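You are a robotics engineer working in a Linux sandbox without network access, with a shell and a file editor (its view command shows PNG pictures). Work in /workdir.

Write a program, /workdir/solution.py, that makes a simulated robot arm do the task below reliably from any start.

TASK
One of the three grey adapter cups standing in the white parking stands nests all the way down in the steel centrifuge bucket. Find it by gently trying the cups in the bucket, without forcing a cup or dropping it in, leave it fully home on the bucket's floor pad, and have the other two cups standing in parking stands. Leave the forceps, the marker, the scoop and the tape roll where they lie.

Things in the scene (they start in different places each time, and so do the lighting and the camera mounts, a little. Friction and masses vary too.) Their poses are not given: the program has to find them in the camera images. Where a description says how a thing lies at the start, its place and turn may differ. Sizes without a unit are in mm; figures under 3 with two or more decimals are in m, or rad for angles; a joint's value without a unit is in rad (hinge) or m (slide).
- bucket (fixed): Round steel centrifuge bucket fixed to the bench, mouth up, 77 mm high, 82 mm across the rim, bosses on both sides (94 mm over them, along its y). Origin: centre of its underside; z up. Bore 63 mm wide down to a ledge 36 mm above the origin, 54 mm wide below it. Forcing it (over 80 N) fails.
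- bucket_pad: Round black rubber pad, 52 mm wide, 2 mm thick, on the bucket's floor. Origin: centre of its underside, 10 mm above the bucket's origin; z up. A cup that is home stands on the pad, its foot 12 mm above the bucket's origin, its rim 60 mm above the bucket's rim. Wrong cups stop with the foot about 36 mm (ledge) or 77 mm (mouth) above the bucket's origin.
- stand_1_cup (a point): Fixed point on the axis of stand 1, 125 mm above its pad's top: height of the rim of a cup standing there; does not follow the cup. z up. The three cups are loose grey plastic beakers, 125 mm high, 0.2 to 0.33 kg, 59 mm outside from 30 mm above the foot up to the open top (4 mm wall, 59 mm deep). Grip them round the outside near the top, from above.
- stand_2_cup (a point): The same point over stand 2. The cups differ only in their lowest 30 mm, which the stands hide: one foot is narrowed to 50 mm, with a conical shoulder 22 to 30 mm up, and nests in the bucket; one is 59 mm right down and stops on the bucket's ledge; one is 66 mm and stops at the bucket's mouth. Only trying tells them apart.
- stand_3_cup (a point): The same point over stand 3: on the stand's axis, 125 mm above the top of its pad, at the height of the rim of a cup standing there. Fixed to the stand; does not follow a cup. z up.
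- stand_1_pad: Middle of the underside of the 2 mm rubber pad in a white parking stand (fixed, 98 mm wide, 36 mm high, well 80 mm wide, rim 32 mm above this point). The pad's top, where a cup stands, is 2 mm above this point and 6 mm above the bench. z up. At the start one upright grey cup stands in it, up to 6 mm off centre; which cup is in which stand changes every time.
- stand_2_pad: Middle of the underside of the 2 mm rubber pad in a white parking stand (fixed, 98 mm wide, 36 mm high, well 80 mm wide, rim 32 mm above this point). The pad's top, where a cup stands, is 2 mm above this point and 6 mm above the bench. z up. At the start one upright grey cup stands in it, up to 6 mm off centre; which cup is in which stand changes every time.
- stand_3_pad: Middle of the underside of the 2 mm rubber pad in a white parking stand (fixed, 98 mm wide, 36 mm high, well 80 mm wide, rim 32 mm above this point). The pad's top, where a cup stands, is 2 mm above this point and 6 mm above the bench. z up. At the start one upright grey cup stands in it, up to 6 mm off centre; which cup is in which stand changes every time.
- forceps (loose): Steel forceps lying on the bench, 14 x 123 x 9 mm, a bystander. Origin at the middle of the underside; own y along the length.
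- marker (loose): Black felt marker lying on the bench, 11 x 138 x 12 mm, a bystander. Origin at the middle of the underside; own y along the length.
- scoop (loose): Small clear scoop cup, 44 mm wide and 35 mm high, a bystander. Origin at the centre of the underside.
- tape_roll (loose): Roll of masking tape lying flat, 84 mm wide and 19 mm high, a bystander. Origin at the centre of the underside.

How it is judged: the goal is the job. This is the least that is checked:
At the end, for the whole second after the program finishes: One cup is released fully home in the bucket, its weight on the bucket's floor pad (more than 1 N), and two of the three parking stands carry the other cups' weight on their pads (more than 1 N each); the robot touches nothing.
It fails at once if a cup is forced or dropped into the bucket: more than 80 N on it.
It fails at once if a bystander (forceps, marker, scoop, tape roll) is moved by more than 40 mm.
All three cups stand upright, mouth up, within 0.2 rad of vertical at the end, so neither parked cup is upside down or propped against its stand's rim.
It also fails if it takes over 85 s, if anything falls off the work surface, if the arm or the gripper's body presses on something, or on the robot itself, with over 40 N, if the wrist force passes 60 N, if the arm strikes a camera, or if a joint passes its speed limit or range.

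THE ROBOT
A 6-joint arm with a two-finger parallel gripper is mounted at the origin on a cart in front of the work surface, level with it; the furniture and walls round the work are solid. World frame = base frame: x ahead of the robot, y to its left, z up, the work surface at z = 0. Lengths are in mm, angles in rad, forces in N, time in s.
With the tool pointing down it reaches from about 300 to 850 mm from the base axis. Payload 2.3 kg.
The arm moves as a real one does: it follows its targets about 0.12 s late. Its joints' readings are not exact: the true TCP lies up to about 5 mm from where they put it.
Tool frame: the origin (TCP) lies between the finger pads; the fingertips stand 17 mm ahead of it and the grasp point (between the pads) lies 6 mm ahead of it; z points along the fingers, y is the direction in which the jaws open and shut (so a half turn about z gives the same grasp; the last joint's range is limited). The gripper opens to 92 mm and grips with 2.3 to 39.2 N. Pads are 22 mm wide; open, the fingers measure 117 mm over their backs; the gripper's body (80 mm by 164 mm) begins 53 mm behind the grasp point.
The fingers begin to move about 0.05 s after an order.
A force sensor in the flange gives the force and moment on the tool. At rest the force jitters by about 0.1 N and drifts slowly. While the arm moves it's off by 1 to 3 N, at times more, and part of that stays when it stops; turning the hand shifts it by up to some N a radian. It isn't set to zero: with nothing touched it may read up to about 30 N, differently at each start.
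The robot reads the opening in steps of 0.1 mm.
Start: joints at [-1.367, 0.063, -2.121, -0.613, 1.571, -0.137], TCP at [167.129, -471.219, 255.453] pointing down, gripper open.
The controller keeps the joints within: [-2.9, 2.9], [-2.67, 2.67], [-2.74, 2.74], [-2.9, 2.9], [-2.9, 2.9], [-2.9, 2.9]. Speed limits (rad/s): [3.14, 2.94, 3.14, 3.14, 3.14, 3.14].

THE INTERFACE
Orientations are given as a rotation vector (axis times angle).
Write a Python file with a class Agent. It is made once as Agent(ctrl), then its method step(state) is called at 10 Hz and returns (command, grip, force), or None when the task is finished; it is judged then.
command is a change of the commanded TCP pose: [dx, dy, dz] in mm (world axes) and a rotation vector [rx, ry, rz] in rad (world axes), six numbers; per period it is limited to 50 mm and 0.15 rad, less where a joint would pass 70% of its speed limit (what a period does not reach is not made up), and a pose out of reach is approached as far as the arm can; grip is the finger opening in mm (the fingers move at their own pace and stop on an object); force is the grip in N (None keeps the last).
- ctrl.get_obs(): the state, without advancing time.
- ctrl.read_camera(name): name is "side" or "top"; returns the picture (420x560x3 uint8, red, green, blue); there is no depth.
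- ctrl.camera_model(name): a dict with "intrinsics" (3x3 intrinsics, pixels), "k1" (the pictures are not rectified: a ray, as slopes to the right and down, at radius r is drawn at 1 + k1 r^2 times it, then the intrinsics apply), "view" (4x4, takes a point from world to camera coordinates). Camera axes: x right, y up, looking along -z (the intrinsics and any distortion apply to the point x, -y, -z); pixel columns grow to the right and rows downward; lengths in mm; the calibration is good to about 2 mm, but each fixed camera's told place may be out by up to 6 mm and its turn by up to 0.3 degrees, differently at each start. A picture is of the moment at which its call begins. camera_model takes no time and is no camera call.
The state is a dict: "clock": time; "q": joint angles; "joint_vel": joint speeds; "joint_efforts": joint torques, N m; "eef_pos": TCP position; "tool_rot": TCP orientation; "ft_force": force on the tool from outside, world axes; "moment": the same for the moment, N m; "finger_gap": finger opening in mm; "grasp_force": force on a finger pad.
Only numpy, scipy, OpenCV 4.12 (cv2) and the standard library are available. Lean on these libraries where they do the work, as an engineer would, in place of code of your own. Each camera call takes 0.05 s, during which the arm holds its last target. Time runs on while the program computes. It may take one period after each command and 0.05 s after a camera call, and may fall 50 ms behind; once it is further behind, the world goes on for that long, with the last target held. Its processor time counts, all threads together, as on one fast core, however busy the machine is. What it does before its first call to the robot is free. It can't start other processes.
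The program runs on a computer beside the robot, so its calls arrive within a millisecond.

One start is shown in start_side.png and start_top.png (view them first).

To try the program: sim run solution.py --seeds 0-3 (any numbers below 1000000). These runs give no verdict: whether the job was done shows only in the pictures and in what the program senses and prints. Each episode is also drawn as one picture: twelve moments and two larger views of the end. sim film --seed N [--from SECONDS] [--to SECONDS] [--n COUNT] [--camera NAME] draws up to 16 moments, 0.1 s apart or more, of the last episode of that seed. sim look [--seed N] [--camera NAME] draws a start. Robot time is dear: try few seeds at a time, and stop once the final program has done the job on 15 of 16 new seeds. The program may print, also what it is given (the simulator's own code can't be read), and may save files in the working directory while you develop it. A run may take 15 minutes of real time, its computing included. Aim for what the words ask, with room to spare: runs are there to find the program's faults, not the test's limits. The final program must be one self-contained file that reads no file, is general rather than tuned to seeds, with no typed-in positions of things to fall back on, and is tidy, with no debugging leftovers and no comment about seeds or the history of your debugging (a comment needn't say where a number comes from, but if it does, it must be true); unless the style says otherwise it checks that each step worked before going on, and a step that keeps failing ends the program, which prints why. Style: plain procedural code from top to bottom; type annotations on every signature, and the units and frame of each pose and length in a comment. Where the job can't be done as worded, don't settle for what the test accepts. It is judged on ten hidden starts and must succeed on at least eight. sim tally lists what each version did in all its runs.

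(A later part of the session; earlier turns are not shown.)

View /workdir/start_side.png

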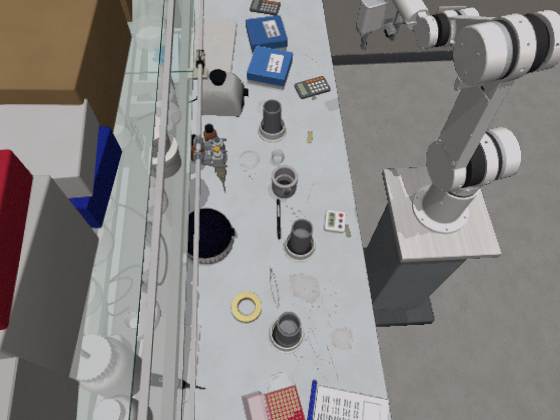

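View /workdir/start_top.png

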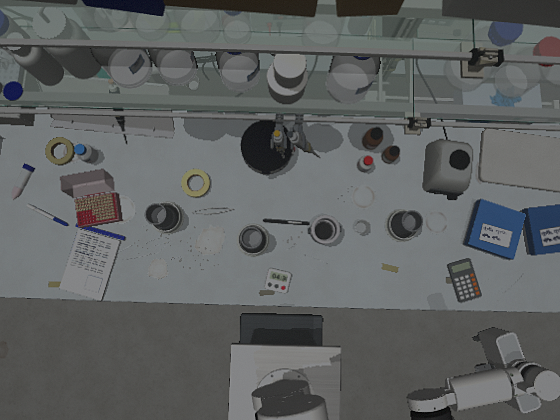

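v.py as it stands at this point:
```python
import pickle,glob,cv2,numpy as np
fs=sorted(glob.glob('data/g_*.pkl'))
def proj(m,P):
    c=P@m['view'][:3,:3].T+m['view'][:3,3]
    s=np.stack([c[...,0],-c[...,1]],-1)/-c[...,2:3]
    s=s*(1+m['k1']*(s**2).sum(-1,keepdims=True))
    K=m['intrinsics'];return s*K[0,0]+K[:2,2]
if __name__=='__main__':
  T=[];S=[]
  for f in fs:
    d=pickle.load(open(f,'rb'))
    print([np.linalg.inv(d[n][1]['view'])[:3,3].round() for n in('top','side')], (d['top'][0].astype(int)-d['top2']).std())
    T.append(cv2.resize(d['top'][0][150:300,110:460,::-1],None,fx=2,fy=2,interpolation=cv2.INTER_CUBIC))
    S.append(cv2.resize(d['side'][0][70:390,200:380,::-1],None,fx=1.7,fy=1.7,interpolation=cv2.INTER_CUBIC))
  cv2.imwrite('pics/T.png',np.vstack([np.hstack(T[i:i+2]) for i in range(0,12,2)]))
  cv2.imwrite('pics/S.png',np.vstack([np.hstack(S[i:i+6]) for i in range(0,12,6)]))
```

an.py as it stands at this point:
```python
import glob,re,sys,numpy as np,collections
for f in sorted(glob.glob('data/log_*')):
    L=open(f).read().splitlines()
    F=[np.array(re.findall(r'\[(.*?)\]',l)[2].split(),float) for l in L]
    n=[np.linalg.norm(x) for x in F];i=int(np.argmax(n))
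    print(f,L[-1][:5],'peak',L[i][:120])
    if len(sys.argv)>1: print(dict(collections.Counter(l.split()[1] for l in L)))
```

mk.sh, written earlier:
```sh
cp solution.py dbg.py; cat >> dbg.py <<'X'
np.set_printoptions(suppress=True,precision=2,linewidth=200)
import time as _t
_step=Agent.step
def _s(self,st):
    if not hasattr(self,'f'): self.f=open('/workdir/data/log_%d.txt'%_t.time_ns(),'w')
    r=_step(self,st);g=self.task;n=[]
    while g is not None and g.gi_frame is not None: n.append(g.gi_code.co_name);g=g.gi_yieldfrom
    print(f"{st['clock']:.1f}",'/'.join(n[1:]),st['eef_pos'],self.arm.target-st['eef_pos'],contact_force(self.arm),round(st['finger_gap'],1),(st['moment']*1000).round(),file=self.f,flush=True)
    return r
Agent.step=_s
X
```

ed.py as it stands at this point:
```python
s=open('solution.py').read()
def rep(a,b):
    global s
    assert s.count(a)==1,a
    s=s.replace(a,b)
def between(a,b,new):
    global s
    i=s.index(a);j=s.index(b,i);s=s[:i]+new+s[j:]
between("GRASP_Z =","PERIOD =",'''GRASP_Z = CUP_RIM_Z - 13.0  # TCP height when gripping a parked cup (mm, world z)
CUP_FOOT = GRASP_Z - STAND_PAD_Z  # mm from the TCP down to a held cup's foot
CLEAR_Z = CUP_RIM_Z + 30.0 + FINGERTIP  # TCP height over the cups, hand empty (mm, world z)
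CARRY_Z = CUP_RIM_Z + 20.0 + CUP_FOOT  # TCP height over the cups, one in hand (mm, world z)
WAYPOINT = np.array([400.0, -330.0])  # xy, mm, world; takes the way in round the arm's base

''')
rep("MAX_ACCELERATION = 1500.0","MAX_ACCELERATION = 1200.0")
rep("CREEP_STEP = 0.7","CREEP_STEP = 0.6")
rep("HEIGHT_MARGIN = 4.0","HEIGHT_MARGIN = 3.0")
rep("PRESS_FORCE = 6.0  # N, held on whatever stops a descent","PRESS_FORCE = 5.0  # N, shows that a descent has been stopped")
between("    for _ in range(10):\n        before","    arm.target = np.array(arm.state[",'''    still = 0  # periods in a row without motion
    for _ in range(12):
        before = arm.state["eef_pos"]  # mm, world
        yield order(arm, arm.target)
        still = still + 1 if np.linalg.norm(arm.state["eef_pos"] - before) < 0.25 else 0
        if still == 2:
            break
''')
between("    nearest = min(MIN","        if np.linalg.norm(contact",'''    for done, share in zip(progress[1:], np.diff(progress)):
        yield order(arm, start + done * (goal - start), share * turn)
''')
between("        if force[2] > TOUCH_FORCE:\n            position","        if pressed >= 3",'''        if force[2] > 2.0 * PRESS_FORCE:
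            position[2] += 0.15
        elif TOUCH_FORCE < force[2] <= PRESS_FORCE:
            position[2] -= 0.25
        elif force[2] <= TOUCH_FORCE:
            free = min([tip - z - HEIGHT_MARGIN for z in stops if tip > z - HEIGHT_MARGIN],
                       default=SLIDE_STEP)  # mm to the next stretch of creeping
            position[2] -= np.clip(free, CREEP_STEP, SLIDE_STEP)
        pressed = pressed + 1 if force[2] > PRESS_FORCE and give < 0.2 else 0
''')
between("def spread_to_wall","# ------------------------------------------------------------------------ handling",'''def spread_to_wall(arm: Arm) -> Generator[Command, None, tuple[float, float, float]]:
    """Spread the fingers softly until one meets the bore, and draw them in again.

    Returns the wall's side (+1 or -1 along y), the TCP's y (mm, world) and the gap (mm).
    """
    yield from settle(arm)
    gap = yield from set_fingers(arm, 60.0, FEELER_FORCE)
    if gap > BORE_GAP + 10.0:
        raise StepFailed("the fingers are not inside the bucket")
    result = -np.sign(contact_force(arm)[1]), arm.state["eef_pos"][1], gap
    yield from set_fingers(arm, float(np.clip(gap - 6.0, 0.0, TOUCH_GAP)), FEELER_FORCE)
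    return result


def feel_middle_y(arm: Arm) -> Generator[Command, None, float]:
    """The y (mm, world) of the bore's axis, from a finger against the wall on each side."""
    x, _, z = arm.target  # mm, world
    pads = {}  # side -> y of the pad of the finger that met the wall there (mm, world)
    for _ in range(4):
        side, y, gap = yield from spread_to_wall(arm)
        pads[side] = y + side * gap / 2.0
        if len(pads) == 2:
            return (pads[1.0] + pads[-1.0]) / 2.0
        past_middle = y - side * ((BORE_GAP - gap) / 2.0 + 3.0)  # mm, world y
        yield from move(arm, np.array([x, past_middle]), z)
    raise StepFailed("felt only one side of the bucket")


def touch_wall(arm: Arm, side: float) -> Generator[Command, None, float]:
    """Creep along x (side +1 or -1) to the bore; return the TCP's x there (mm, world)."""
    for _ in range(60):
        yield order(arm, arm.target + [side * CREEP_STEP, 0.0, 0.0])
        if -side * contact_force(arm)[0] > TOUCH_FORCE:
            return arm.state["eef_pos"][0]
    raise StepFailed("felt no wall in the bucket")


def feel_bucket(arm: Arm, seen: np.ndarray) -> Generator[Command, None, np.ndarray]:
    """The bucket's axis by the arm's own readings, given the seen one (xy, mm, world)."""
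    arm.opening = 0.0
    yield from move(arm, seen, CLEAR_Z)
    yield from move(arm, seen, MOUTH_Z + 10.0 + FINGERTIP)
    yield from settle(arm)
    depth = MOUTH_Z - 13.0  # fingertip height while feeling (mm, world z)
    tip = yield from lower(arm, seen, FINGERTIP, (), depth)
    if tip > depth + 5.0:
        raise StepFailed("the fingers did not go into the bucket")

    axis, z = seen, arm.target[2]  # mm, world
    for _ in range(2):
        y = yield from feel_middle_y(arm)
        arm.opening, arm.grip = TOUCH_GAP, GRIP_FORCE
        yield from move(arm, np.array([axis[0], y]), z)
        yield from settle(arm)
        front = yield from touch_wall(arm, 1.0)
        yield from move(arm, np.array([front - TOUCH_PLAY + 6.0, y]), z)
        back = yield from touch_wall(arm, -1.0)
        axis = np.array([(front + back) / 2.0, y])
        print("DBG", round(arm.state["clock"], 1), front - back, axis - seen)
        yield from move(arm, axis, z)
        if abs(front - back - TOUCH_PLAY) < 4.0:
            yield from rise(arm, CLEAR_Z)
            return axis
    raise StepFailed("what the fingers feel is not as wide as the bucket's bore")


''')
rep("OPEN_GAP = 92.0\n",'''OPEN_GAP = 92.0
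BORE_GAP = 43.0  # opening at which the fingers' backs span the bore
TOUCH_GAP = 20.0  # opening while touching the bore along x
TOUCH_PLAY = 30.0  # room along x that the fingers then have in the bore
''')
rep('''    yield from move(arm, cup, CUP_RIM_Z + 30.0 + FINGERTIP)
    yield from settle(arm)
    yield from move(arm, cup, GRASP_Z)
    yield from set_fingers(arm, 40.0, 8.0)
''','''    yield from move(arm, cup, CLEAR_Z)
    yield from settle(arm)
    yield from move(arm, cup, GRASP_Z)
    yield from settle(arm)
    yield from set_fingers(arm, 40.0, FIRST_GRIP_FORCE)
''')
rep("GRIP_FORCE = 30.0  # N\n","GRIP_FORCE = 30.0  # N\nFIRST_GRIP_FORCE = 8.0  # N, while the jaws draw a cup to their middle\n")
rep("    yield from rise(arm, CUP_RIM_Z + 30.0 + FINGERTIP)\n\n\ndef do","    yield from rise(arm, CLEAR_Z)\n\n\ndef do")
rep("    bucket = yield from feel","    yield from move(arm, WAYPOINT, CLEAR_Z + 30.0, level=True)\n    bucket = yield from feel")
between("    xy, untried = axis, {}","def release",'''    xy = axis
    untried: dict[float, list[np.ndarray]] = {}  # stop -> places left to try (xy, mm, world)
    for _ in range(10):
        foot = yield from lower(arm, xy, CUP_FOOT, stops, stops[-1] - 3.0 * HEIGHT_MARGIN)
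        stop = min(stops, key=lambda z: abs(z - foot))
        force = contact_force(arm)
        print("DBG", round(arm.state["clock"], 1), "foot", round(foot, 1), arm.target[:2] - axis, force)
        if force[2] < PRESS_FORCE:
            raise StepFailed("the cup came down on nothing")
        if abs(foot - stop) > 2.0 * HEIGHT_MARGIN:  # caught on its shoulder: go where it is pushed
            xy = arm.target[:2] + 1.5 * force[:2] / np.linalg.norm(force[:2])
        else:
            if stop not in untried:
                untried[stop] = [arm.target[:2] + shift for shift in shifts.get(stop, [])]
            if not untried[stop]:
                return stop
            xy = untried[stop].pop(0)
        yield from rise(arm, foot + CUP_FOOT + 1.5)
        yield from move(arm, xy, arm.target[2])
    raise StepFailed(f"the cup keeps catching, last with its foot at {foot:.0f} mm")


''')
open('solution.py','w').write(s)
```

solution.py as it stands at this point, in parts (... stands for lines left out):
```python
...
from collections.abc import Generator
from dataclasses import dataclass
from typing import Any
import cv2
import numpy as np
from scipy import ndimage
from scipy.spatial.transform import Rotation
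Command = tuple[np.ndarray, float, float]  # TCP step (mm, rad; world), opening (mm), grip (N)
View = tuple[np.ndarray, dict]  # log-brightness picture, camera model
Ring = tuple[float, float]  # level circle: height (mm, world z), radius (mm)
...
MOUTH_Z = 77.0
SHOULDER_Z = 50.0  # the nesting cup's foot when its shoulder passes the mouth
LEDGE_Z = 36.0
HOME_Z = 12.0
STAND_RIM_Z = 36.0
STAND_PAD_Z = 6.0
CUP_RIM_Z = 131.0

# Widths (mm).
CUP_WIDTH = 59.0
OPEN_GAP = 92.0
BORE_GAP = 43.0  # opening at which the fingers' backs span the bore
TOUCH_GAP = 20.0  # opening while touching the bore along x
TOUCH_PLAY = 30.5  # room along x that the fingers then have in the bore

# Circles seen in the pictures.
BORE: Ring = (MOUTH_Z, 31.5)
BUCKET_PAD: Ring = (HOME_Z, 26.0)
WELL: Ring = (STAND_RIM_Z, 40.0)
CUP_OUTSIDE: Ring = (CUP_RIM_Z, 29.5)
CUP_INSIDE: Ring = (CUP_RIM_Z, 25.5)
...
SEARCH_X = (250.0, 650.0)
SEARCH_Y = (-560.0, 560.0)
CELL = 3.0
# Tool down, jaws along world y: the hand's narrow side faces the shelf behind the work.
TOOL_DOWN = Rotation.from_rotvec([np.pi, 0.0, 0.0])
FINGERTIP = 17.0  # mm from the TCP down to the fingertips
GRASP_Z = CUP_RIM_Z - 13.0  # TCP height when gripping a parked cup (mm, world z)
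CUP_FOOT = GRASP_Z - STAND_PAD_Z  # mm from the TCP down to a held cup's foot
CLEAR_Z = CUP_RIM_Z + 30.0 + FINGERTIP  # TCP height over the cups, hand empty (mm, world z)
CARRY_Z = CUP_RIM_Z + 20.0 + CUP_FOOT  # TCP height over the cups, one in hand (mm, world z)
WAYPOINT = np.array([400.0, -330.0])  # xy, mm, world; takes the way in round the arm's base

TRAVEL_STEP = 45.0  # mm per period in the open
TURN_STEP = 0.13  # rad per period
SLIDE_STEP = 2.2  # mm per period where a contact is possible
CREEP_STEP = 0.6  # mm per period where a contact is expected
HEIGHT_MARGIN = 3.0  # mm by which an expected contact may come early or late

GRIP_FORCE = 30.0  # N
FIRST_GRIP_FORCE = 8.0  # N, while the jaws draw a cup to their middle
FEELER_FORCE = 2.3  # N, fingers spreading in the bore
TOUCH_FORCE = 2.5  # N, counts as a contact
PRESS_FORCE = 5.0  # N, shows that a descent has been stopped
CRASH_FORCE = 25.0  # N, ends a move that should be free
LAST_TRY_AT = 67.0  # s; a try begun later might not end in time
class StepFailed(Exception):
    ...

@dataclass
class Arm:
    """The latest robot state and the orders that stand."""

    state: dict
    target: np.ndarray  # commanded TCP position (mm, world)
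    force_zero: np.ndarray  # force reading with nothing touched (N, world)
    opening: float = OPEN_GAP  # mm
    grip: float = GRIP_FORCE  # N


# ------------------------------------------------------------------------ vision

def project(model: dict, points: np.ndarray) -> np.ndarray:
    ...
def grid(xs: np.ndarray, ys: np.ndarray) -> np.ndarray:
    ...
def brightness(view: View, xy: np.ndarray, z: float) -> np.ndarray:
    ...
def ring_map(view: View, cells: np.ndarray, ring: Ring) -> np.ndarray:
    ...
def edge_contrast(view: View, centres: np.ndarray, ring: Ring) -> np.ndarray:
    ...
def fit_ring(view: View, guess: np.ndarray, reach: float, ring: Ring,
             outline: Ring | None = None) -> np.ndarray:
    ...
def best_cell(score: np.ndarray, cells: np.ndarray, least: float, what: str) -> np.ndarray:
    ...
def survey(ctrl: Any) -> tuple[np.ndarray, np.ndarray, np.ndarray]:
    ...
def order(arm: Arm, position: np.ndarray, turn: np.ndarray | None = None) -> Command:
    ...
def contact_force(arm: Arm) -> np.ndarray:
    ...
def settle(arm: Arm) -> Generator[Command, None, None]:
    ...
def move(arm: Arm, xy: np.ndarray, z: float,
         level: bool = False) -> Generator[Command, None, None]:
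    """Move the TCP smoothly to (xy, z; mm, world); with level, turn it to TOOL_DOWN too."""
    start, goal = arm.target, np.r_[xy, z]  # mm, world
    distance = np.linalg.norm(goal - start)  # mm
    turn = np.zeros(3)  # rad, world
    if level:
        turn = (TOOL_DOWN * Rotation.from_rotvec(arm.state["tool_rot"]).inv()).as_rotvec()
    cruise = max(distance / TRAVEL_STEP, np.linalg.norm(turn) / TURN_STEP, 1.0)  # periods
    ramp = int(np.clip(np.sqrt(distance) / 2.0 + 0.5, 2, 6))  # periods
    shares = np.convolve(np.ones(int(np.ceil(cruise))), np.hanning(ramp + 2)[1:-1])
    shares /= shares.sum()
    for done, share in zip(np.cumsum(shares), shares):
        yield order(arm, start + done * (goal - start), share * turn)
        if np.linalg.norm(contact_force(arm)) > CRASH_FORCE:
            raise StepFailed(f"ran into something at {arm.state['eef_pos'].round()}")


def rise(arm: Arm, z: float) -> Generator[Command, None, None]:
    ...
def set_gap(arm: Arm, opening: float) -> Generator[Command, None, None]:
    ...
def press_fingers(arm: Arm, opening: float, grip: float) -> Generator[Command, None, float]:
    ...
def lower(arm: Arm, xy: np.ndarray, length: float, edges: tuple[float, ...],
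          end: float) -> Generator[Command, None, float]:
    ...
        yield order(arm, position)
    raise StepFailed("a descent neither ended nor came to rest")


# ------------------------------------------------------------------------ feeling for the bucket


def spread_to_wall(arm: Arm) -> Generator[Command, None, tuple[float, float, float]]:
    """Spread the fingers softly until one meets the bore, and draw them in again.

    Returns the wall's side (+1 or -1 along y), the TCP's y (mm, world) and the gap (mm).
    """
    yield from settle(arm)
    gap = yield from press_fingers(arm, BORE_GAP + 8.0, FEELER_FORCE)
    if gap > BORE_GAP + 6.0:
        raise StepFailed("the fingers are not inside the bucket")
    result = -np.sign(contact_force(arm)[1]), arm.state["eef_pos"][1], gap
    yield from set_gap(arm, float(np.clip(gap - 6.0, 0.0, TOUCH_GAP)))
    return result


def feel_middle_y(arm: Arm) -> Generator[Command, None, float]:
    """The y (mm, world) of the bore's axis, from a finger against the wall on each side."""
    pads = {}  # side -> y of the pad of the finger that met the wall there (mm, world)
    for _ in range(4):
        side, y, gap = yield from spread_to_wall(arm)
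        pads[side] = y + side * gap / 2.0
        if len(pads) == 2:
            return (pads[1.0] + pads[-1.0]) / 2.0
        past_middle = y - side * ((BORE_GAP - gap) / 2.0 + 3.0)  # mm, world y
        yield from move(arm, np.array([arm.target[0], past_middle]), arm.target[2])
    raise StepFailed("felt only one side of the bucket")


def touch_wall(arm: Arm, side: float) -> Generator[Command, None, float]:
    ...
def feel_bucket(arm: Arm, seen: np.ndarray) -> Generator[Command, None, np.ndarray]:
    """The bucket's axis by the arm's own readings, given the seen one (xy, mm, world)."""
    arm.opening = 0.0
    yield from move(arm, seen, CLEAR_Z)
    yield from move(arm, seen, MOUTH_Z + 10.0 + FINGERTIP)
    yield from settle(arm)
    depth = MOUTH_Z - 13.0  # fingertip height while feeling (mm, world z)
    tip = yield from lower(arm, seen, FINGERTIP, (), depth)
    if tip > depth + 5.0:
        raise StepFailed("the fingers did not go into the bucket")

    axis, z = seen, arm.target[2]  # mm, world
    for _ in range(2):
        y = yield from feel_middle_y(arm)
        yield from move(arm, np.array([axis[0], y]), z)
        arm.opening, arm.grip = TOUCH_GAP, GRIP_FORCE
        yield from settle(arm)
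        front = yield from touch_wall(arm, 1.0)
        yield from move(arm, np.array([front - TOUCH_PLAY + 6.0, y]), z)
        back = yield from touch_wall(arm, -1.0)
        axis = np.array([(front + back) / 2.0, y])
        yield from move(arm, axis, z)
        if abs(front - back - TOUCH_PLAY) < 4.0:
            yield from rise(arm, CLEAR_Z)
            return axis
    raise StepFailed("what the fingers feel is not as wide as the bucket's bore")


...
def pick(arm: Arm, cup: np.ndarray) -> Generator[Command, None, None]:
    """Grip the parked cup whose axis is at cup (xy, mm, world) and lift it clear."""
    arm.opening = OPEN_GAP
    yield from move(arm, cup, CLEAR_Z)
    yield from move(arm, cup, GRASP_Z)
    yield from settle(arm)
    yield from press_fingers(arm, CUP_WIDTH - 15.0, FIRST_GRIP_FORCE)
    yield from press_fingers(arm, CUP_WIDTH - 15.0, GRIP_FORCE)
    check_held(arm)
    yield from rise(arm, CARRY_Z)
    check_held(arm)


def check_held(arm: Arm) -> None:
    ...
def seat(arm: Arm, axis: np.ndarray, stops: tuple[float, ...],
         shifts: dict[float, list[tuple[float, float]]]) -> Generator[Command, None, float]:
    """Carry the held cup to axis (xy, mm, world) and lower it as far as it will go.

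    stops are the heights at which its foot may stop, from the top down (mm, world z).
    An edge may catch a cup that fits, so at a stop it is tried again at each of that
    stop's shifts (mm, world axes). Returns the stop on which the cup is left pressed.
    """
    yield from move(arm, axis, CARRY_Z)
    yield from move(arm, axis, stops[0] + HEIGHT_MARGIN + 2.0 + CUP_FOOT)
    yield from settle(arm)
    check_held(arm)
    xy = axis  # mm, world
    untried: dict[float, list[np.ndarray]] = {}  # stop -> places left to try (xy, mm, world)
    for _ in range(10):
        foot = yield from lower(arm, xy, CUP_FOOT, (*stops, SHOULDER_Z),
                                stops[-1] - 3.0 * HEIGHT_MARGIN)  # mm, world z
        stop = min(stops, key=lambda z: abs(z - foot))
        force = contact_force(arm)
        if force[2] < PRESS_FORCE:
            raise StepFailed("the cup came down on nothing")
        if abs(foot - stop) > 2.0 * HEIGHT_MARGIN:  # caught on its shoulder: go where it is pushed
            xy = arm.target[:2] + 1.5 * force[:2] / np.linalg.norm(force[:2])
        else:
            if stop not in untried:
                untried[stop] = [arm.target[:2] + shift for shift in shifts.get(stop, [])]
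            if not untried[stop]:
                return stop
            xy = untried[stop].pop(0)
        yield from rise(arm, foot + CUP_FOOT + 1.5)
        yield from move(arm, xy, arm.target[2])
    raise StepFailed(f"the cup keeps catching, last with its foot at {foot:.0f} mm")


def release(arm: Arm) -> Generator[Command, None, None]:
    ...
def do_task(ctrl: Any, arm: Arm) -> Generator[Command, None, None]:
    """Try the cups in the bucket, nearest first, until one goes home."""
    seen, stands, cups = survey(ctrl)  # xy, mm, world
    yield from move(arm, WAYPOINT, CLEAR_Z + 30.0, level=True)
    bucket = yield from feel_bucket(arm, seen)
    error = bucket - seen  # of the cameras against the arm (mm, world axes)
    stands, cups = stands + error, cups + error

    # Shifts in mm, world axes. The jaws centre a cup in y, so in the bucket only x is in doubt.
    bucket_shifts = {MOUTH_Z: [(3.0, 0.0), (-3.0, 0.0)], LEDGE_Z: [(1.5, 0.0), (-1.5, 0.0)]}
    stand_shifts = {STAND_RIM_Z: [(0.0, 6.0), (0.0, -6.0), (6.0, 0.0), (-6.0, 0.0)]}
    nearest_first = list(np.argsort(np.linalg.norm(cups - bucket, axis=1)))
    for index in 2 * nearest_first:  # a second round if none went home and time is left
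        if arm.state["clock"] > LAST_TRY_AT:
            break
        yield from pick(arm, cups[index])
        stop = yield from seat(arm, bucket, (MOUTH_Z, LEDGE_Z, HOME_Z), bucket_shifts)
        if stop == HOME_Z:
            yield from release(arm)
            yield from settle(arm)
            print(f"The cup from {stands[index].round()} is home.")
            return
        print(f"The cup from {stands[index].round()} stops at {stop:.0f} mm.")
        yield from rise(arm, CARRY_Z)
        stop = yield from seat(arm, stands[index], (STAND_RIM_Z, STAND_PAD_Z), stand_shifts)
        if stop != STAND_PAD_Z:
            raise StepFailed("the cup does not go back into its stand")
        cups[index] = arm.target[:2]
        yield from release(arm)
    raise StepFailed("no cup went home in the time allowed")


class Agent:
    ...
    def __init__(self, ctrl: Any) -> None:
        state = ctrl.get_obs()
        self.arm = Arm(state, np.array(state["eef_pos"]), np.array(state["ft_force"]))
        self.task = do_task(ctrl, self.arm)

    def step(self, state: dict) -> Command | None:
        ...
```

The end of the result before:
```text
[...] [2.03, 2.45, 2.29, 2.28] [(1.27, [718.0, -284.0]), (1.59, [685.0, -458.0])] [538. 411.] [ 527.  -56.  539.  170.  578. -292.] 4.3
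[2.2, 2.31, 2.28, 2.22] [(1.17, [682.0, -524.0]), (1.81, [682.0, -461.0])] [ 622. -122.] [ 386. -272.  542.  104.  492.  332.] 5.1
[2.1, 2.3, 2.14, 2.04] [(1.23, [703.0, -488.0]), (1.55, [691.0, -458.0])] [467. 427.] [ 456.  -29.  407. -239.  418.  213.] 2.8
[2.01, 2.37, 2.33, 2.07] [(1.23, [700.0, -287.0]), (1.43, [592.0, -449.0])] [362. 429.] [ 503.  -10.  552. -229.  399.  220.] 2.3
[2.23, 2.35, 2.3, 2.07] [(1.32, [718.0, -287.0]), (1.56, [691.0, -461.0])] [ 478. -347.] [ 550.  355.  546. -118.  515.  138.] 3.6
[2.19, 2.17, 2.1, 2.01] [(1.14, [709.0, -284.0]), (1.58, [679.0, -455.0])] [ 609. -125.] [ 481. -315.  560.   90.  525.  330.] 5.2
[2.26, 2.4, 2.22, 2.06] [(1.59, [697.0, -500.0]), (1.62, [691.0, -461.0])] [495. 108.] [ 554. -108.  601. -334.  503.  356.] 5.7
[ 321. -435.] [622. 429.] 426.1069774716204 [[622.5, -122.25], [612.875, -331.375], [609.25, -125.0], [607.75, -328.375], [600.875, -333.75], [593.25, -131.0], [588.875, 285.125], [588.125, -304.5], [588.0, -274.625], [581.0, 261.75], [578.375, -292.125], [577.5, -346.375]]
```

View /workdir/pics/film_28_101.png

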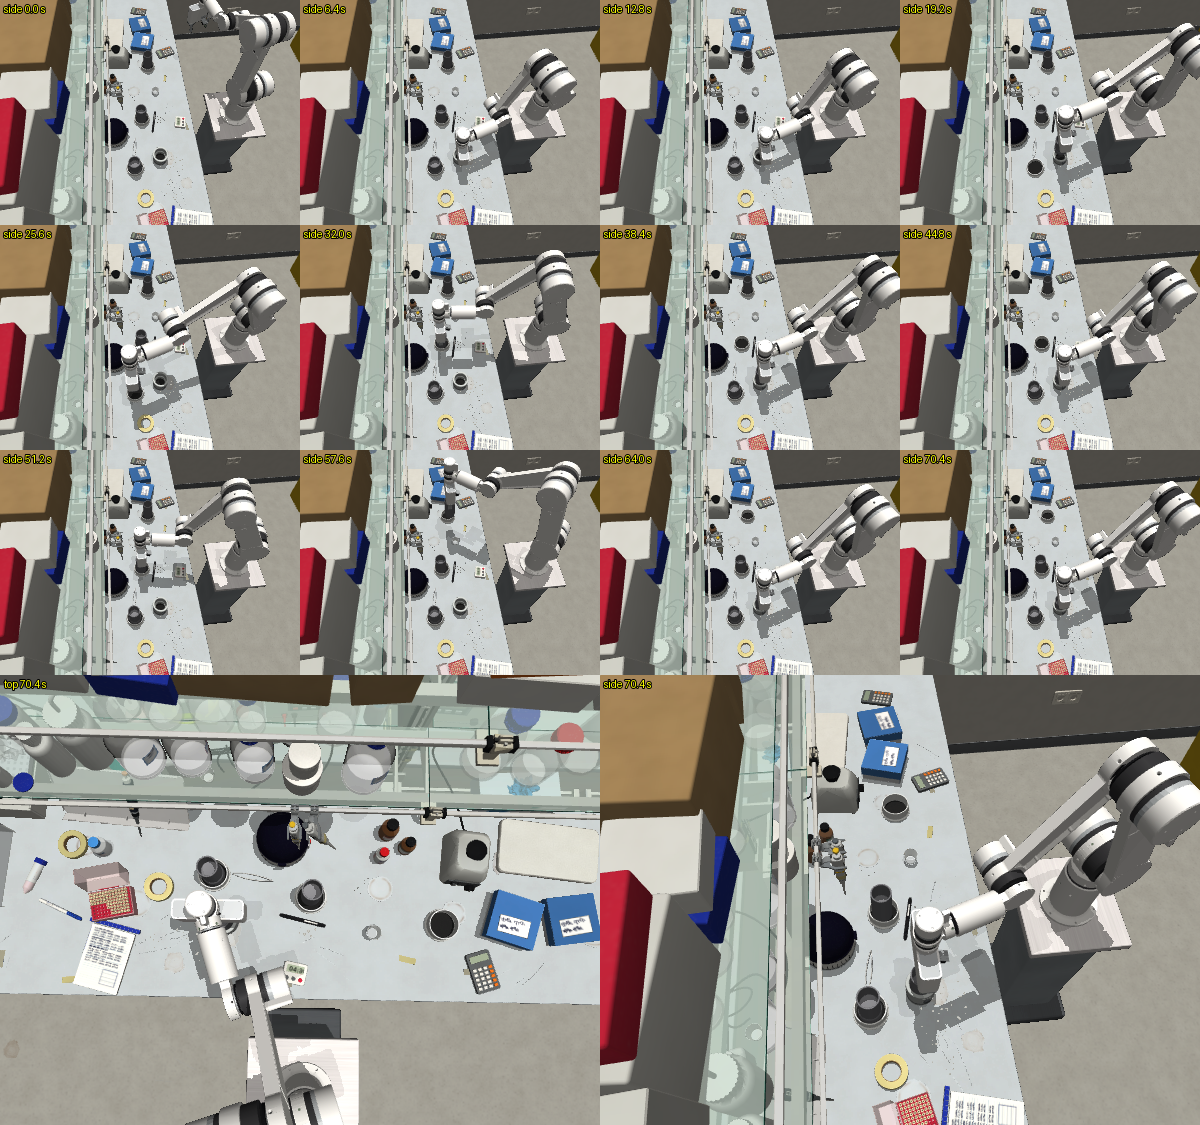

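```bash
cd /workdir; cat > v5.py <<'E'
from v import *
from scipy.optimize import least_squares
d=pickle.load(open(fs[1],'rb'))
for nm,t,s in [('tipA',(420,525),(1408,757)),('yellow',(332,302),(1313,377)),('greyknob',(457,305),(1310,293)),('bandA',(365,437),(1350,560)),('clampA',(352,155),(1150,440)),('clampB',(535,155),(1150,300)),('tipB?',(752,505),(1400,290)),('tipB??',(752,505),(1400,600))]:
    t=(np.array(t)+.5)/9-.5+[230,85];s=(np.array(s)-[900,0]+.5)/9-.5+[170,110]
    r=least_squares(lambda P:np.r_[proj(d['top'][1],P)-t,proj(d['side'][1],P)-s],[600,0,100.]);print(nm,r.x.round(),r.fun.round(1))
E
python3 v5.py; for s in 233 234 235; do sim look --seed $s --camera top; done
```

```text
tipA [649.  31. 217.] [ 0.1 -0.6  0.7  0.2]
yellow [651.  50. 442.] [ 0.2 -1.   1.1  0.3]
greyknob [651.  22. 438.] [ 0.2 -1.1  1.2  0.3]
bandA [648.  43. 344.] [ 0.6 -2.7  2.9  0.8]
clampA [695.  46. 413.] [ 0.3 -1.2  1.3  0.4]
clampB [694.   3. 413.] [ 0.3 -1.3  1.4  0.4]
tipB? [631. -53. 331.] [ 0.6 -2.6  2.9  0.8]
tipB?? [661. -65. 156.] [-0.4  1.6 -1.8 -0.5]
picture: /workdir/pics/look_3.png
picture: /workdir/pics/look_4.png
picture: /workdir/pics/look_5.png
```

View /workdir/pics/look_4.png

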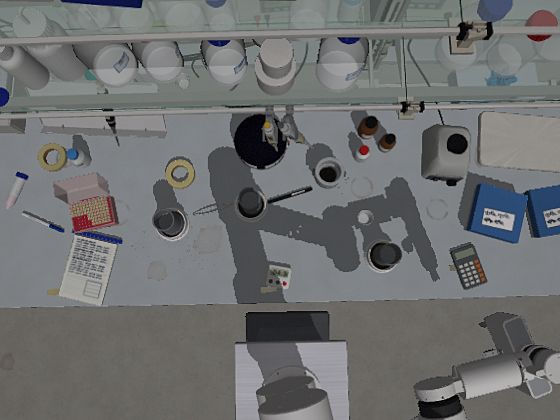

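```bash
cd /workdir; sh mk.sh; rm -f data/log_*; sim run dbg.py --seeds 234; python3 an.py
```

```text
seed 234: stopped at 10.17 s: the force at the wrist passed 60 N (10.17 s, 0.12 s of it while the program computed)
  peaks (forces smoothed over 0.04 s; joint_speed as a share of its limit): {'wrist_N': 72.73, 'joint_speed': 0.25}
seed 234 drawn, picture: /workdir/pics/film_69_234.png
1 run
data/log_1799217488757675190.txt 10.1  peak 9.8 feel_bucket/move [ 623.69 -123.12   80.73] [-5.23 -0.07 -0.35] [-19.54   0.04   5.39] 20.0 [ 346.  479. 1148.]
```

```bash
cd /workdir; awk '$1>2' data/log_* | sed 's/feel_bucket//;s/feel_middle_y//'| cut -c1-150; sim film --seed 234 --from 2.8 --to 10.1 --n 6 --camera top;  sim film --seed 234 --from 2.8 --to 10.1 --n 6 --camera side
```

View /workdir/pics/film_69_234.png

```text
2.1 /move [ 424.51 -307.95  205.96] [54.95 51.96 -8.67] [-1.7  -0.79  0.88] 51.6 [-12. -32.  52.]
2.2 /move [ 447.76 -286.39  202.77] [63.49 60.01 -9.77] [-1.88  0.27  1.55] 38.6 [ -5. -43.  53.]
2.3 /move [ 476.78 -259.39  198.76] [ 66.25  62.63 -10.04] [-0.91  0.39  0.13] 25.5 [ 35. -45.  57.]
2.4 /move [ 508.62 -230.26  194.73] [ 64.5   61.5  -10.07] [-0.28  0.01  0.95] 12.3 [ 41. -48.  54.]
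2.5 /move [ 540.43 -200.73  190.41] [57.21 54.82 -9.05] [-1.48 -0.14  0.52] 2.1 [ 39. -49.  43.]
2.6 /move [ 570.28 -172.77  186.12] [43.25 41.67 -6.91] [-0.35  1.19  1.08] 0.5 [ 54. -96.  51.]
2.7 /move [ 595.2  -149.44  182.44] [25.59 25.1  -4.21] [-0.23  0.52  1.57] 0.5 [ 81. -93.  52.]
2.8 /move [ 612.13 -133.45  179.8 ] [10.37 10.7  -1.8 ] [-0.18  0.94  0.81] 0.5 [  75. -118.   67.]
2.9 /move [ 620.27 -125.45  178.39] [ 2.23  2.7  -5.51] [-0.63  0.88  0.63] 0.5 [ 74. -81.  50.]
3.0 /move [ 622.07 -123.44  177.93] [  0.43   0.69 -23.55] [-1.02  0.14  1.09] 0.5 [ 41. -70.  50.]
3.1 /move [ 623.62 -123.96  175.49] [ -1.12   1.21 -47.88] [-10.28   0.21   4.94] 0.5 [184. 901. 703.]
3.2 /move [ 623.85 -124.61  160.54] [ -1.35   1.86 -51.43] [-13.53  -3.66   6.72] 0.5 [-118. 1280.  795.]
3.3 /move [ 622.98 -124.01  134.6 ] [ -0.48   1.26 -30.6 ] [0.09 1.38 1.91] 0.5 [ 38. -88.  71.]
3.4 /settle [ 620.91 -123.35  111.07] [ 1.59  0.6  -7.07] [-0.52 -0.49  0.47] 0.5 [ 25. -78.  49.]
3.5 /settle [ 620.34 -123.17  101.88] [2.16 0.42 2.12] [-0.67  0.36  0.06] 0.5 [ 40. -70.  53.]
3.6 /settle [ 621.71 -123.6   103.9 ] [0.79 0.85 0.1 ] [-0.4   0.36  0.21] 0.5 [ 44. -64.  63.]
3.7 /settle [ 622.57 -123.83  106.34] [-0.07  1.08 -2.34] [-0.02 -0.11  0.76] 0.5 [ 40. -72.  48.]
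3.8 /settle [ 622.87 -123.85  106.76] [-0.37  1.1  -2.76] [ 0.22 -0.13  0.52] 0.5 [ 33. -75.  66.]
3.9 /settle [ 622.91 -123.61  106.45] [-0.41  0.86 -2.45] [0.42 0.25 0.21] 0.5 [ 47. -75.  66.]
4.0 /settle [ 622.74 -123.39  105.6 ] [-0.24  0.64 -1.6 ] [0.36 0.12 1.11] 0.5 [ 33. -92.  68.]
4.1 /settle [ 622.6  -123.27  104.94] [-0.1   0.52 -0.94] [-0.16 -0.11  1.03] 0.5 [ 31. -84.  53.]
4.2 /settle [ 622.58 -123.22  104.7 ] [-0.08  0.47 -0.7 ] [-0.11 -0.17  0.73] 0.5 [ 39. -76.  54.]
4.3 /settle [ 622.59 -123.21  104.66] [-0.09  0.46 -0.66] [-0.09 -0.03  0.53] 0.5 [ 33. -75.  73.]
4.4 /lower [ 622.6  -123.2   104.63] [-0.1   0.45 -2.2 ] [0. 0. 0.] 0.5 [ 32. -84.  55.]
4.5 /lower [ 622.79 -123.2   104.59] [-0.29  0.45 -4.36] [-0.01 -0.21 -0.14] 0.5 [ 33. -72.  57.]
4.6 /lower [ 623.18 -123.05  103.4 ] [-0.68  0.3  -5.37] [-0.32  0.45 -0.13] 0.5 [ 39. -73.  58.]
4.7 /lower [ 623.28 -122.96  100.96] [-0.78  0.21 -5.14] [0.44 0.4  0.04] 0.5 [ 35. -80.  64.]
4.8 /lower [ 623.11 -122.91   98.36] [-0.61  0.16 -4.74] [-0.47  0.17  0.07] 0.5 [ 31. -68.  55.]
4.9 /lower [ 622.76 -122.8    95.89] [-0.26  0.05 -4.47] [0.22 0.06 0.5 ] 0.5 [ 33. -86.  60.]
5.0 /lower [ 622.63 -122.76   93.7 ] [-0.13  0.01 -4.48] [-0.54  0.09  0.73] 0.5 [ 35. -81.  58.]
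5.1 /lower [ 622.62 -122.76   91.56] [-0.12  0.01 -4.53] [-1.06 -0.13  0.62] 0.5 [ 29. -64.  45.]
5.2 /lower [ 622.59 -122.75   89.34] [-0.09  0.   -4.52] [-0.47  0.1   0.11] 0.5 [ 42. -68.  50.]
5.3 /lower [ 622.55 -122.74   87.1 ] [-0.05 -0.01 -4.47] [ 0.25 -0.32 -0.36] 0.5 [ 47. -73.  65.]
5.4 /lower [ 622.53 -122.73   84.88] [-0.03 -0.02 -4.46] [-0.37  0.08  0.08] 0.5 [ 43. -66.  60.]
5.5 //spread_to_wall/settle [ 622.52 -122.73   82.68] [-0.02 -0.02 -2.26] [-0.15  0.44  0.05] 0.5 [ 43. -82.  66.]
5.6 //spread_to_wall/settle [ 622.4  -122.69   80.57] [ 0.1  -0.06 -0.14] [0.25 0.66 0.07] 0.5 [ 46. -87.  75.]
5.7 //spread_to_wall/settle [ 622.26 -122.65   79.82] [ 0.24 -0.1   0.61] [-0.6   0.83  0.08] 0.5 [ 51. -69.  67.]
5.8 //spread_to_wall/settle [ 622.34 -122.67   79.91] [ 0.16 -0.08  0.52] [-0.49  0.6   0.41] 0.5 [ 55. -81.  69.]
5.9 //spread_to_wall/press_fingers [ 622.34 -122.67   79.91] [0. 0. 0.] [0. 0. 0.] 0.5 [ 53. -73.  73.]
6.0 //spread_to_wall/press_fingers [ 622.35 -122.66   79.91] [-0.01 -0.01 -0.  ] [-0.44  0.35  0.02] 3.3 [ 51. -82.  68.]
6.1 //spread_to_wall/press_fingers [ 622.35 -122.66   79.91] [-0.01 -0.01 -0.01] [-0.31  0.28  0.06] 14.6 [ 45. -76.  67.]
6.2 //spread_to_wall/press_fingers [ 622.39 -122.68   80.06] [-0.05  0.   -0.15] [-0.46  0.14  0.21] 27.6 [ 55. -64.  70.]
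6.3 //spread_to_wall/press_fingers [ 622.44 -122.69   80.21] [-0.1   0.02 -0.31] [-0.66  0.28  0.33] 40.6 [ 47. -72.  60.]
6.4 //spread_to_wall/press_fingers [ 622.39 -123.04   80.29] [-0.05  0.36 -0.38] [-0.19 -3.35 -0.99] 42.5 [-623.  -77.  107.]
6.5 //spread_to_wall/set_gap [ 622.39 -123.04   80.29] [-0.04  0.36 -0.38] [-0.24 -3.25 -1.25] 42.5 [-596. -101.  124.]
6.6 //spread_to_wall/set_gap [ 622.39 -123.04   80.29] [-0.04  0.37 -0.38] [ 0.12 -3.36 -1.23] 42.5 [-599. -105.  110.]
6.7 //spread_to_wall/set_gap [ 622.49 -122.65   80.28] [-0.15 -0.03 -0.37] [-0.29 -0.27 -0.41] 36.1 [ 64. -59.  59.]
6.8 //spread_to_wall/set_gap [ 622.49 -122.66   80.29] [-0.15 -0.01 -0.38] [-0.41 -0.24 -0.64] 24.2 [ 56. -58.  61.]
6.9 //move [ 622.52 -122.67   80.38] [-0.18 -1.82 -0.47] [-0.21 -0.2  -0.74] 20.5 [ 48. -49.  51.]
7.0 //move [ 622.52 -122.67   80.4 ] [-0.18 -3.64 -0.49] [-0.25 -0.32 -0.55] 20.0 [ 46. -54.  62.]
7.1 //spread_to_wall/settle [ 622.41 -123.23   80.4 ] [-0.07 -3.08 -0.49] [-0.12  0.31 -0.34] 20.0 [ 60. -56.  67.]
7.2 //spread_to_wall/settle [ 622.48 -124.99   80.74] [-0.14 -1.31 -0.83] [ 0.21  0.26 -0.4 ] 20.0 [ 49. -66.  72.]
7.3 //spread_to_wall/settle [ 622.79 -125.97   81.13] [-0.45 -0.33 -1.22] [-0.79  0.17 -0.38] 20.0 [ 54. -60.  74.]
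7.4 //spread_to_wall/settle [ 622.72 -126.15   80.94] [-0.38 -0.16 -1.03] [-0.61  0.72 -0.29] 20.0 [ 53. -56.  68.]
7.5 //spread_to_wall/settle [ 622.57 -126.17   80.59] [-0.23 -0.14 -0.68] [-0.04  0.13 -0.52] 20.0 [ 52. -63.  58.]
7.6 //spread_to_wall/settle [ 622.47 -126.2    80.38] [-0.13 -0.11 -0.47] [-0.36  0.33 -0.2 ] 20.0 [ 62. -61.  69.]
7.7 //spread_to_wall/press_fingers [ 622.48 -126.27   80.35] [0. 0. 0.] [0. 0. 0.] 20.0 [ 56. -61.  68.]
7.8 //spread_to_wall/press_fingers [ 622.57 -126.34   80.43] [-0.09  0.07 -0.08] [-0.01  0.59 -0.04] 22.8 [ 57. -63.  72.]
7.9 //spread_to_wall/press_fingers [ 622.56 -126.36   80.42] [-0.08  0.09 -0.06] [-0.07  0.33  0.09] 34.2 [ 63. -61.  68.]
8.0 //spread_to_wall/press_fingers [ 622.62 -125.98   80.37] [-0.13 -0.29 -0.02] [-1.93  4.58  3.32] 36.7 [819. 250.  76.]
8.1 //spread_to_wall/set_gap [ 622.6  -126.04   80.37] [-0.12 -0.23 -0.02] [-1.33  4.83  2.84] 36.6 [848. 138.  82.]
8.2 //spread_to_wall/set_gap [ 622.58 -126.1    80.38] [-0.1  -0.17 -0.02] [-0.88  4.8   2.62] 36.5 [866.  31.  98.]
8.3 //spread_to_wall/set_gap [ 622.4  -126.68   80.35] [ 0.08  0.42 -0.  ] [ 0.37 -0.33  0.63] 34.5 [ 22. -68.  75.]
8.4 //spread_to_wall/set_gap [ 622.32 -126.92   80.29] [0.16 0.66 0.06] [0.48 0.02 0.31] 24.0 [ 57. -79.  66.]
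8.5 /move [ 622.31 -126.93   80.26] [0.18 2.26 0.13] [ 0.52 -0.07  0.3 ] 20.5 [ 54. -83.  79.]
8.6 /move [ 622.31 -126.93   80.26] [0.19 3.86 0.17] [ 0.41 -0.13  0.22] 20.0 [ 52. -72.  69.]
8.7 /settle [ 622.4  -126.52   80.26] [0.1  3.44 0.17] [ 0.11 -0.38  0.54] 20.0 [ 42. -72.  61.]
8.8 /settle [ 622.69 -124.98   80.23] [-0.19  1.9   0.19] [ 0.55 -0.05  1.06] 20.0 [ 41. -91.  66.]
8.9 /settle [ 622.51 -123.96   79.92] [-0.01  0.88  0.51] [ 0.56 -0.27 -0.01] 20.0 [ 49. -66.  63.]
9.0 /settle [ 622.29 -123.55   79.83] [0.21 0.48 0.6 ] [ 0.58 -0.25  0.2 ] 20.0 [ 46. -80.  70.]
9.1 /settle [ 622.39 -123.42   80.11] [0.11 0.35 0.32] [0.57 0.37 0.51] 20.0 [ 47. -74.  77.]
9.2 /settle [ 622.49 -123.35   80.32] [0.01 0.27 0.1 ] [ 0.43  0.12 -0.14] 20.0 [ 54. -70.  72.]
9.3 /settle [ 622.5  -123.28   80.37] [-0.    0.2   0.06] [ 0.48 -0.26  0.19] 20.0 [ 54. -77.  71.]
9.4 /touch_wall [ 622.49 -123.23   80.36] [0.6 0.  0. ] [0. 0. 0.] 20.0 [ 56. -67.  70.]
9.5 /touch_wall [ 622.5  -123.18   80.36] [ 1.19 -0.04 -0.  ] [ 0.18 -0.08 -0.25] 20.0 [ 51. -75.  67.]
9.6 /touch_wall [ 622.55 -123.04   80.38] [ 1.74 -0.18 -0.02] [-0.14 -0.05  0.06] 20.0 [ 51. -67.  62.]
9.7 /touch_wall [ 623.45 -123.11   80.99] [ 1.45 -0.11 -0.63] [-0.76 -1.04 -0.38] 20.0 [ 29. -54.  40.]
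9.8 /move [ 623.69 -123.12   80.73] [-5.23 -0.07 -0.35] [-19.54   0.04   5.39] 20.0 [ 346.  479. 1148.]
9.9 /move [ 623.43 -123.04   80.38] [-17.81  -0.08   0.03] [-1.11 -1.71  0.22] 20.0 [  0. -44. 101.]
10.0 /move [ 619.89 -122.56   80.73] [-20.7   -0.52  -0.3 ] [ 0.14 -0.79  0.39] 20.0 [  33. -130.   41.]
10.1 /touch_wall [ 608.47 -121.92   80.01] [-9.87 -1.15  0.42] [ 0.12 -0.66 -0.53] 20.0 [ 45. -42.  76.]
picture: /workdir/pics/part_1_234.png
picture: /workdir/pics/part_2_234.png
```

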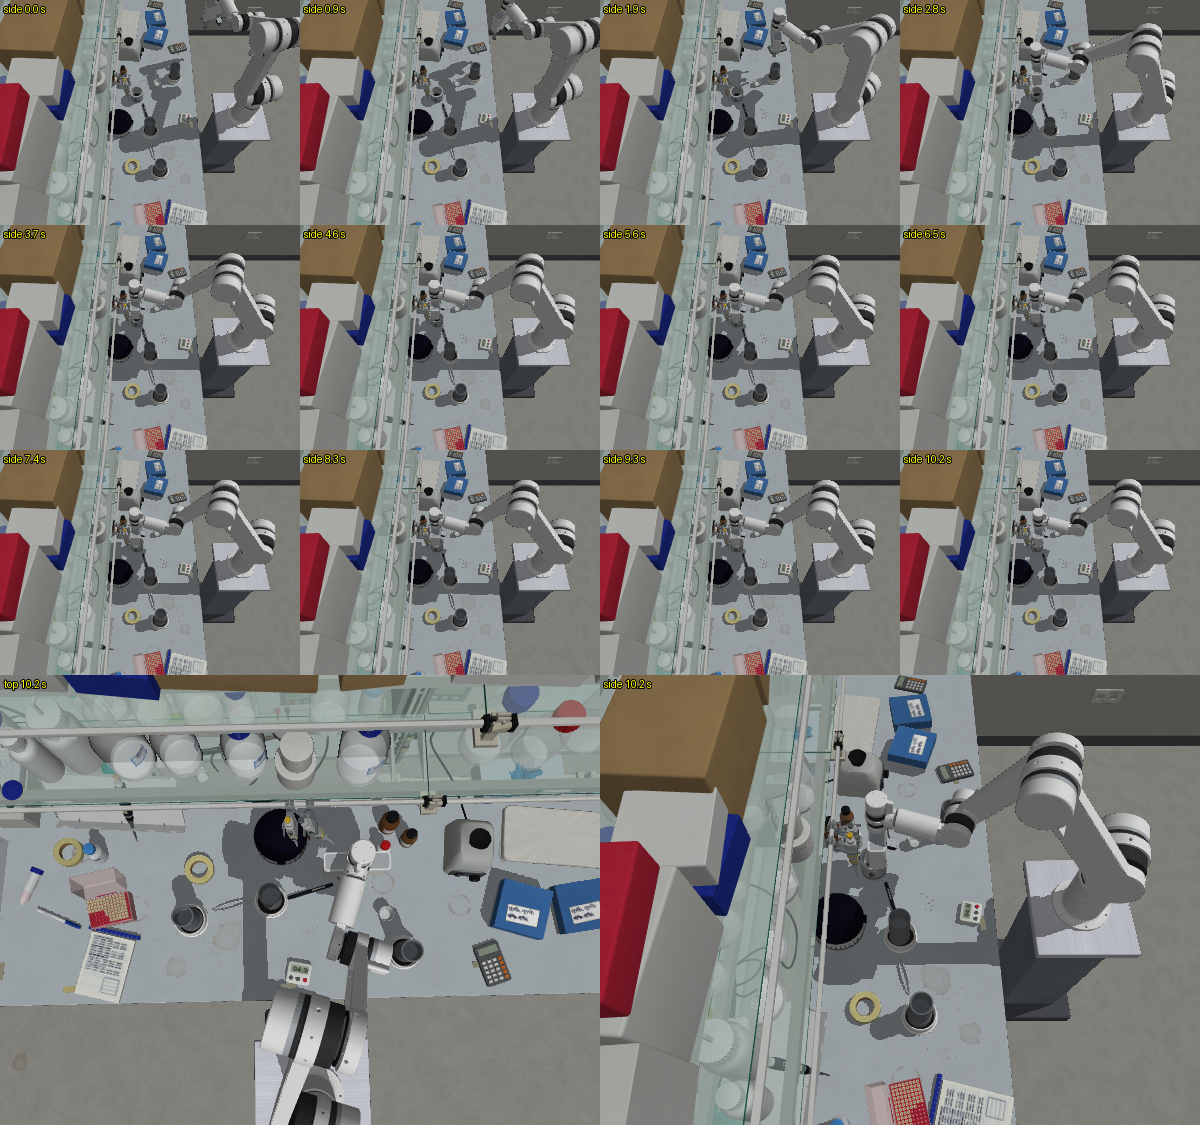

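```bash
cd /workdir; cat > ed4.py <<'E'
exec(open('ed.py').read().split('between("GRASP_Z')[0])
rep("TOUCH_GAP = 20.0  # opening while touching the bore along x\nTOUCH_PLAY = 30.5  # room along x that the fingers then have in the bore",
"TOUCH_GAP = 20.0  # opening while touching the bore with the fingers' edges\nTOUCH_PLAY = 30.5  # room that the fingers then have in the bore, across the jaws")
rep("takes the way in round the arm's base\n","""takes the way in round the arm's base

# Pipettes hang from the shelf over the back of the bench, straight ahead of the robot.
LANE_X = 575.0  # the hand passes them with the TCP no further out than this (mm, world x)
SHY_Y = 200.0  # further out and within this of y = 0 it is turned away from them (mm, world)
SHY_YAW = 0.3  # by at most this (rad about world z)
""")
rep("CREEP_STEP = 0.6  # mm per period where a contact is expected\n","CREEP_STEP = 0.6  # mm per period where a contact is expected\nFEEL_STEP = 0.8  # mm per period while feeling for the bucket's wall\n")
rep("    force_zero: np.ndarray","    rotation: Rotation  # commanded tool orientation (world)\n    force_zero: np.ndarray")
rep('''        self.arm = Arm(state, np.array(state["eef_pos"]), np.array(state["ft_force"]))''','''        self.arm = Arm(state, np.array(state["eef_pos"]), Rotation.from_rotvec(state["tool_rot"]),
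                       np.array(state["ft_force"]))''')
between("         level: bool = False","    cruise = ",'''         yaw: float | None = None) -> Generator[Command, None, None]:
    """Move the TCP smoothly and straight to (xy, z; mm, world).

    With a yaw (rad about world z, from TOOL_DOWN) the hand turns to it on the way.
    """
    start, goal = arm.target, np.r_[xy, z]  # mm, world
    distance = np.linalg.norm(goal - start)  # mm
    rotation = arm.rotation if yaw is None else Rotation.from_euler("z", yaw) * TOOL_DOWN
    turn = (rotation * arm.rotation.inv()).as_rotvec()  # rad, world
    arm.rotation = rotation
''')
rep("def rise(",'''def hand_yaw(xy: np.ndarray) -> float:
    """The yaw (rad about world z) that keeps the hand off the pipettes at xy (mm, world)."""
    if abs(xy[1]) > SHY_Y:
        return 0.0
    return -np.sign(xy[1]) * SHY_YAW * np.clip((xy[0] - LANE_X) / 30.0, 0.0, 1.0)


def hand_axes(yaw: float) -> tuple[np.ndarray, np.ndarray]:
    """Unit vectors (xy, world) across and along the jaws' travel at a yaw (rad)."""
    return np.array([np.cos(yaw), np.sin(yaw)]), np.array([-np.sin(yaw), np.cos(yaw)])


def travel(arm: Arm, xy: np.ndarray, z: float) -> Generator[Command, None, None]:
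    """Go to (xy, z; mm, world) by a way that stays in front of the pipettes."""
    if arm.target[0] > LANE_X:
        yield from move(arm, np.array([LANE_X, arm.target[1]]), z, 0.0)
    yield from move(arm, np.array([min(xy[0], LANE_X), xy[1]]), z, 0.0)
    if xy[0] > LANE_X:
        yield from move(arm, xy, z, hand_yaw(xy))


def rise(''')
between("def spread_to_wall","    yield from move(arm, seen, MOUTH_Z",'''def spread_to_wall(arm: Arm,
                   along: np.ndarray) -> Generator[Command, None, tuple[float, float, float]]:
    """Spread the fingers softly until one meets the bore, and draw them in again.

    along is the jaws' direction (unit xy, world). Returns the wall's side (+1 or -1),
    the TCP's coordinate in that direction (mm from the world origin) and the gap (mm).
    """
    yield from settle(arm)
    gap = yield from press_fingers(arm, BORE_GAP + 8.0, FEELER_FORCE)
    if gap > BORE_GAP + 6.0:
        raise StepFailed("the fingers are not inside the bucket")
    result = -np.sign(contact_force(arm)[:2] @ along), arm.state["eef_pos"][:2] @ along, gap
    yield from set_gap(arm, float(np.clip(gap - 6.0, 0.0, TOUCH_GAP)))
    return result


def feel_middle(arm: Arm, along: np.ndarray) -> Generator[Command, None, float]:
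    """The bore's middle (mm from the world origin) in the jaws' direction (unit xy, world)."""
    pads = {}  # side -> coordinate of the pad of the finger that met the wall there (mm)
    for _ in range(4):
        side, here, gap = yield from spread_to_wall(arm, along)
        pads[side] = here + side * gap / 2.0
        if len(pads) == 2:
            return (pads[1.0] + pads[-1.0]) / 2.0
        past_middle = -side * ((BORE_GAP - gap) / 2.0 + 3.0) * along  # mm, world axes
        yield from move(arm, arm.target[:2] + past_middle, arm.target[2])
    raise StepFailed("felt only one side of the bucket")


def touch_wall(arm: Arm, direction: np.ndarray) -> Generator[Command, None, np.ndarray]:
    """Creep in a direction (unit xy, world) to the bore and come back.

    Returns where the TCP was at the touch (xy, mm, world).
    """
    start = arm.target  # mm, world
    for _ in range(45):
        yield order(arm, arm.target + np.r_[FEEL_STEP * direction, 0.0])
        if -contact_force(arm)[:2] @ direction > TOUCH_FORCE:
            touched = arm.state["eef_pos"][:2]
            yield from move(arm, start[:2], start[2])
            return touched
    raise StepFailed("felt no wall in the bucket")


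def feel_bucket(arm: Arm, seen: np.ndarray) -> Generator[Command, None, np.ndarray]:
    """The bucket's axis by the arm's own readings, given the seen one (xy, mm, world)."""
    arm.opening = 0.0
    yield from travel(arm, seen, CLEAR_Z)
''')
between("    axis, z = seen, arm.target[2]","    raise StepFailed(\"what the",'''    across, along = hand_axes(hand_yaw(seen))
    axis, z = seen, arm.target[2]  # mm, world
    for _ in range(2):
        middle = yield from feel_middle(arm, along)
        yield from move(arm, (axis @ across) * across + middle * along, z)
        arm.opening, arm.grip = TOUCH_GAP, GRIP_FORCE
        yield from settle(arm)
        front = yield from touch_wall(arm, across)  # xy, mm, world
        back = yield from touch_wall(arm, -across)
        axis = ((front + back) / 2.0 @ across) * across + middle * along
        if abs((front - back) @ across - TOUCH_PLAY) < 4.0:
            yield from rise(arm, CLEAR_Z)
            return axis
        yield from move(arm, axis, z)
''')
rep("    yield from move(arm, cup, CLEAR_Z)","    yield from travel(arm, cup, CLEAR_Z)")
rep("    yield from move(arm, axis, CARRY_Z)","    yield from travel(arm, axis, CARRY_Z)")
rep("shifts: dict[float, list[tuple[float, float]]])","shifts: dict[float, list[np.ndarray]])")
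rep("level=True)","0.0)")
between("    # Shifts in mm","    nearest_first = ",'''    # Shifts in mm, world axes. The jaws centre a cup along their travel, so in the
    # bucket only its place across them is in doubt.
    across, _ = hand_axes(hand_yaw(bucket))
    bucket_shifts = {MOUTH_Z: [3.0 * across, -3.0 * across], LEDGE_Z: [1.5 * across, -1.5 * across]}
    stand_shifts = {STAND_RIM_Z: list(6.0 * np.array([[0, 1], [0, -1], [1, 0], [-1, 0]]))}
''')
open('solution.py','w').write(s)
E
python3 ed4.py; sh mk.sh; rm -f data/log_*; sim run dbg.py --seeds 234;  sim run dbg.py --seeds 231; python3 an.py
```

```text
seed 234: ran (54.42 s, 0.12 s of it while the program computed)
  peaks (forces smoothed over 0.04 s; joint_speed as a share of its limit): {'wrist_N': 13.23, 'joint_speed': 0.4}
  printed:
    The cup from [542. 103.] stops at 36 mm.
    The cup from [ 385. -273.] is home.
seed 234 drawn, picture: /workdir/pics/film_70_234.png
1 run
seed 231: ran (31.19 s, 0.09 s of it while the program computed)
  peaks (forces smoothed over 0.04 s; joint_speed as a share of its limit): {'wrist_N': 14.62, 'joint_speed': 0.33}
  printed:
    The cup from [ 584. -129.] is home.
seed 231 drawn, picture: /workdir/pics/film_71_231.png
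1 run
data/log_1799217658272122592.txt 53.1  peak 11.7 feel_bucket/touch_wall/move [ 637.33 -118.74   80.17] [-6.68 -2.19  0.27] [-12.41  -1.49   2.38] 20.0 [123. 379. 62
data/log_1799217766412510195.txt 29.9  peak 28.2 seat/lower [ 604.12 -329.19  123.81] [-1.39  1.15 -0.71] [-3.51  3.15 12.1 ] 58.4 [1121.  634.  -91.]
```

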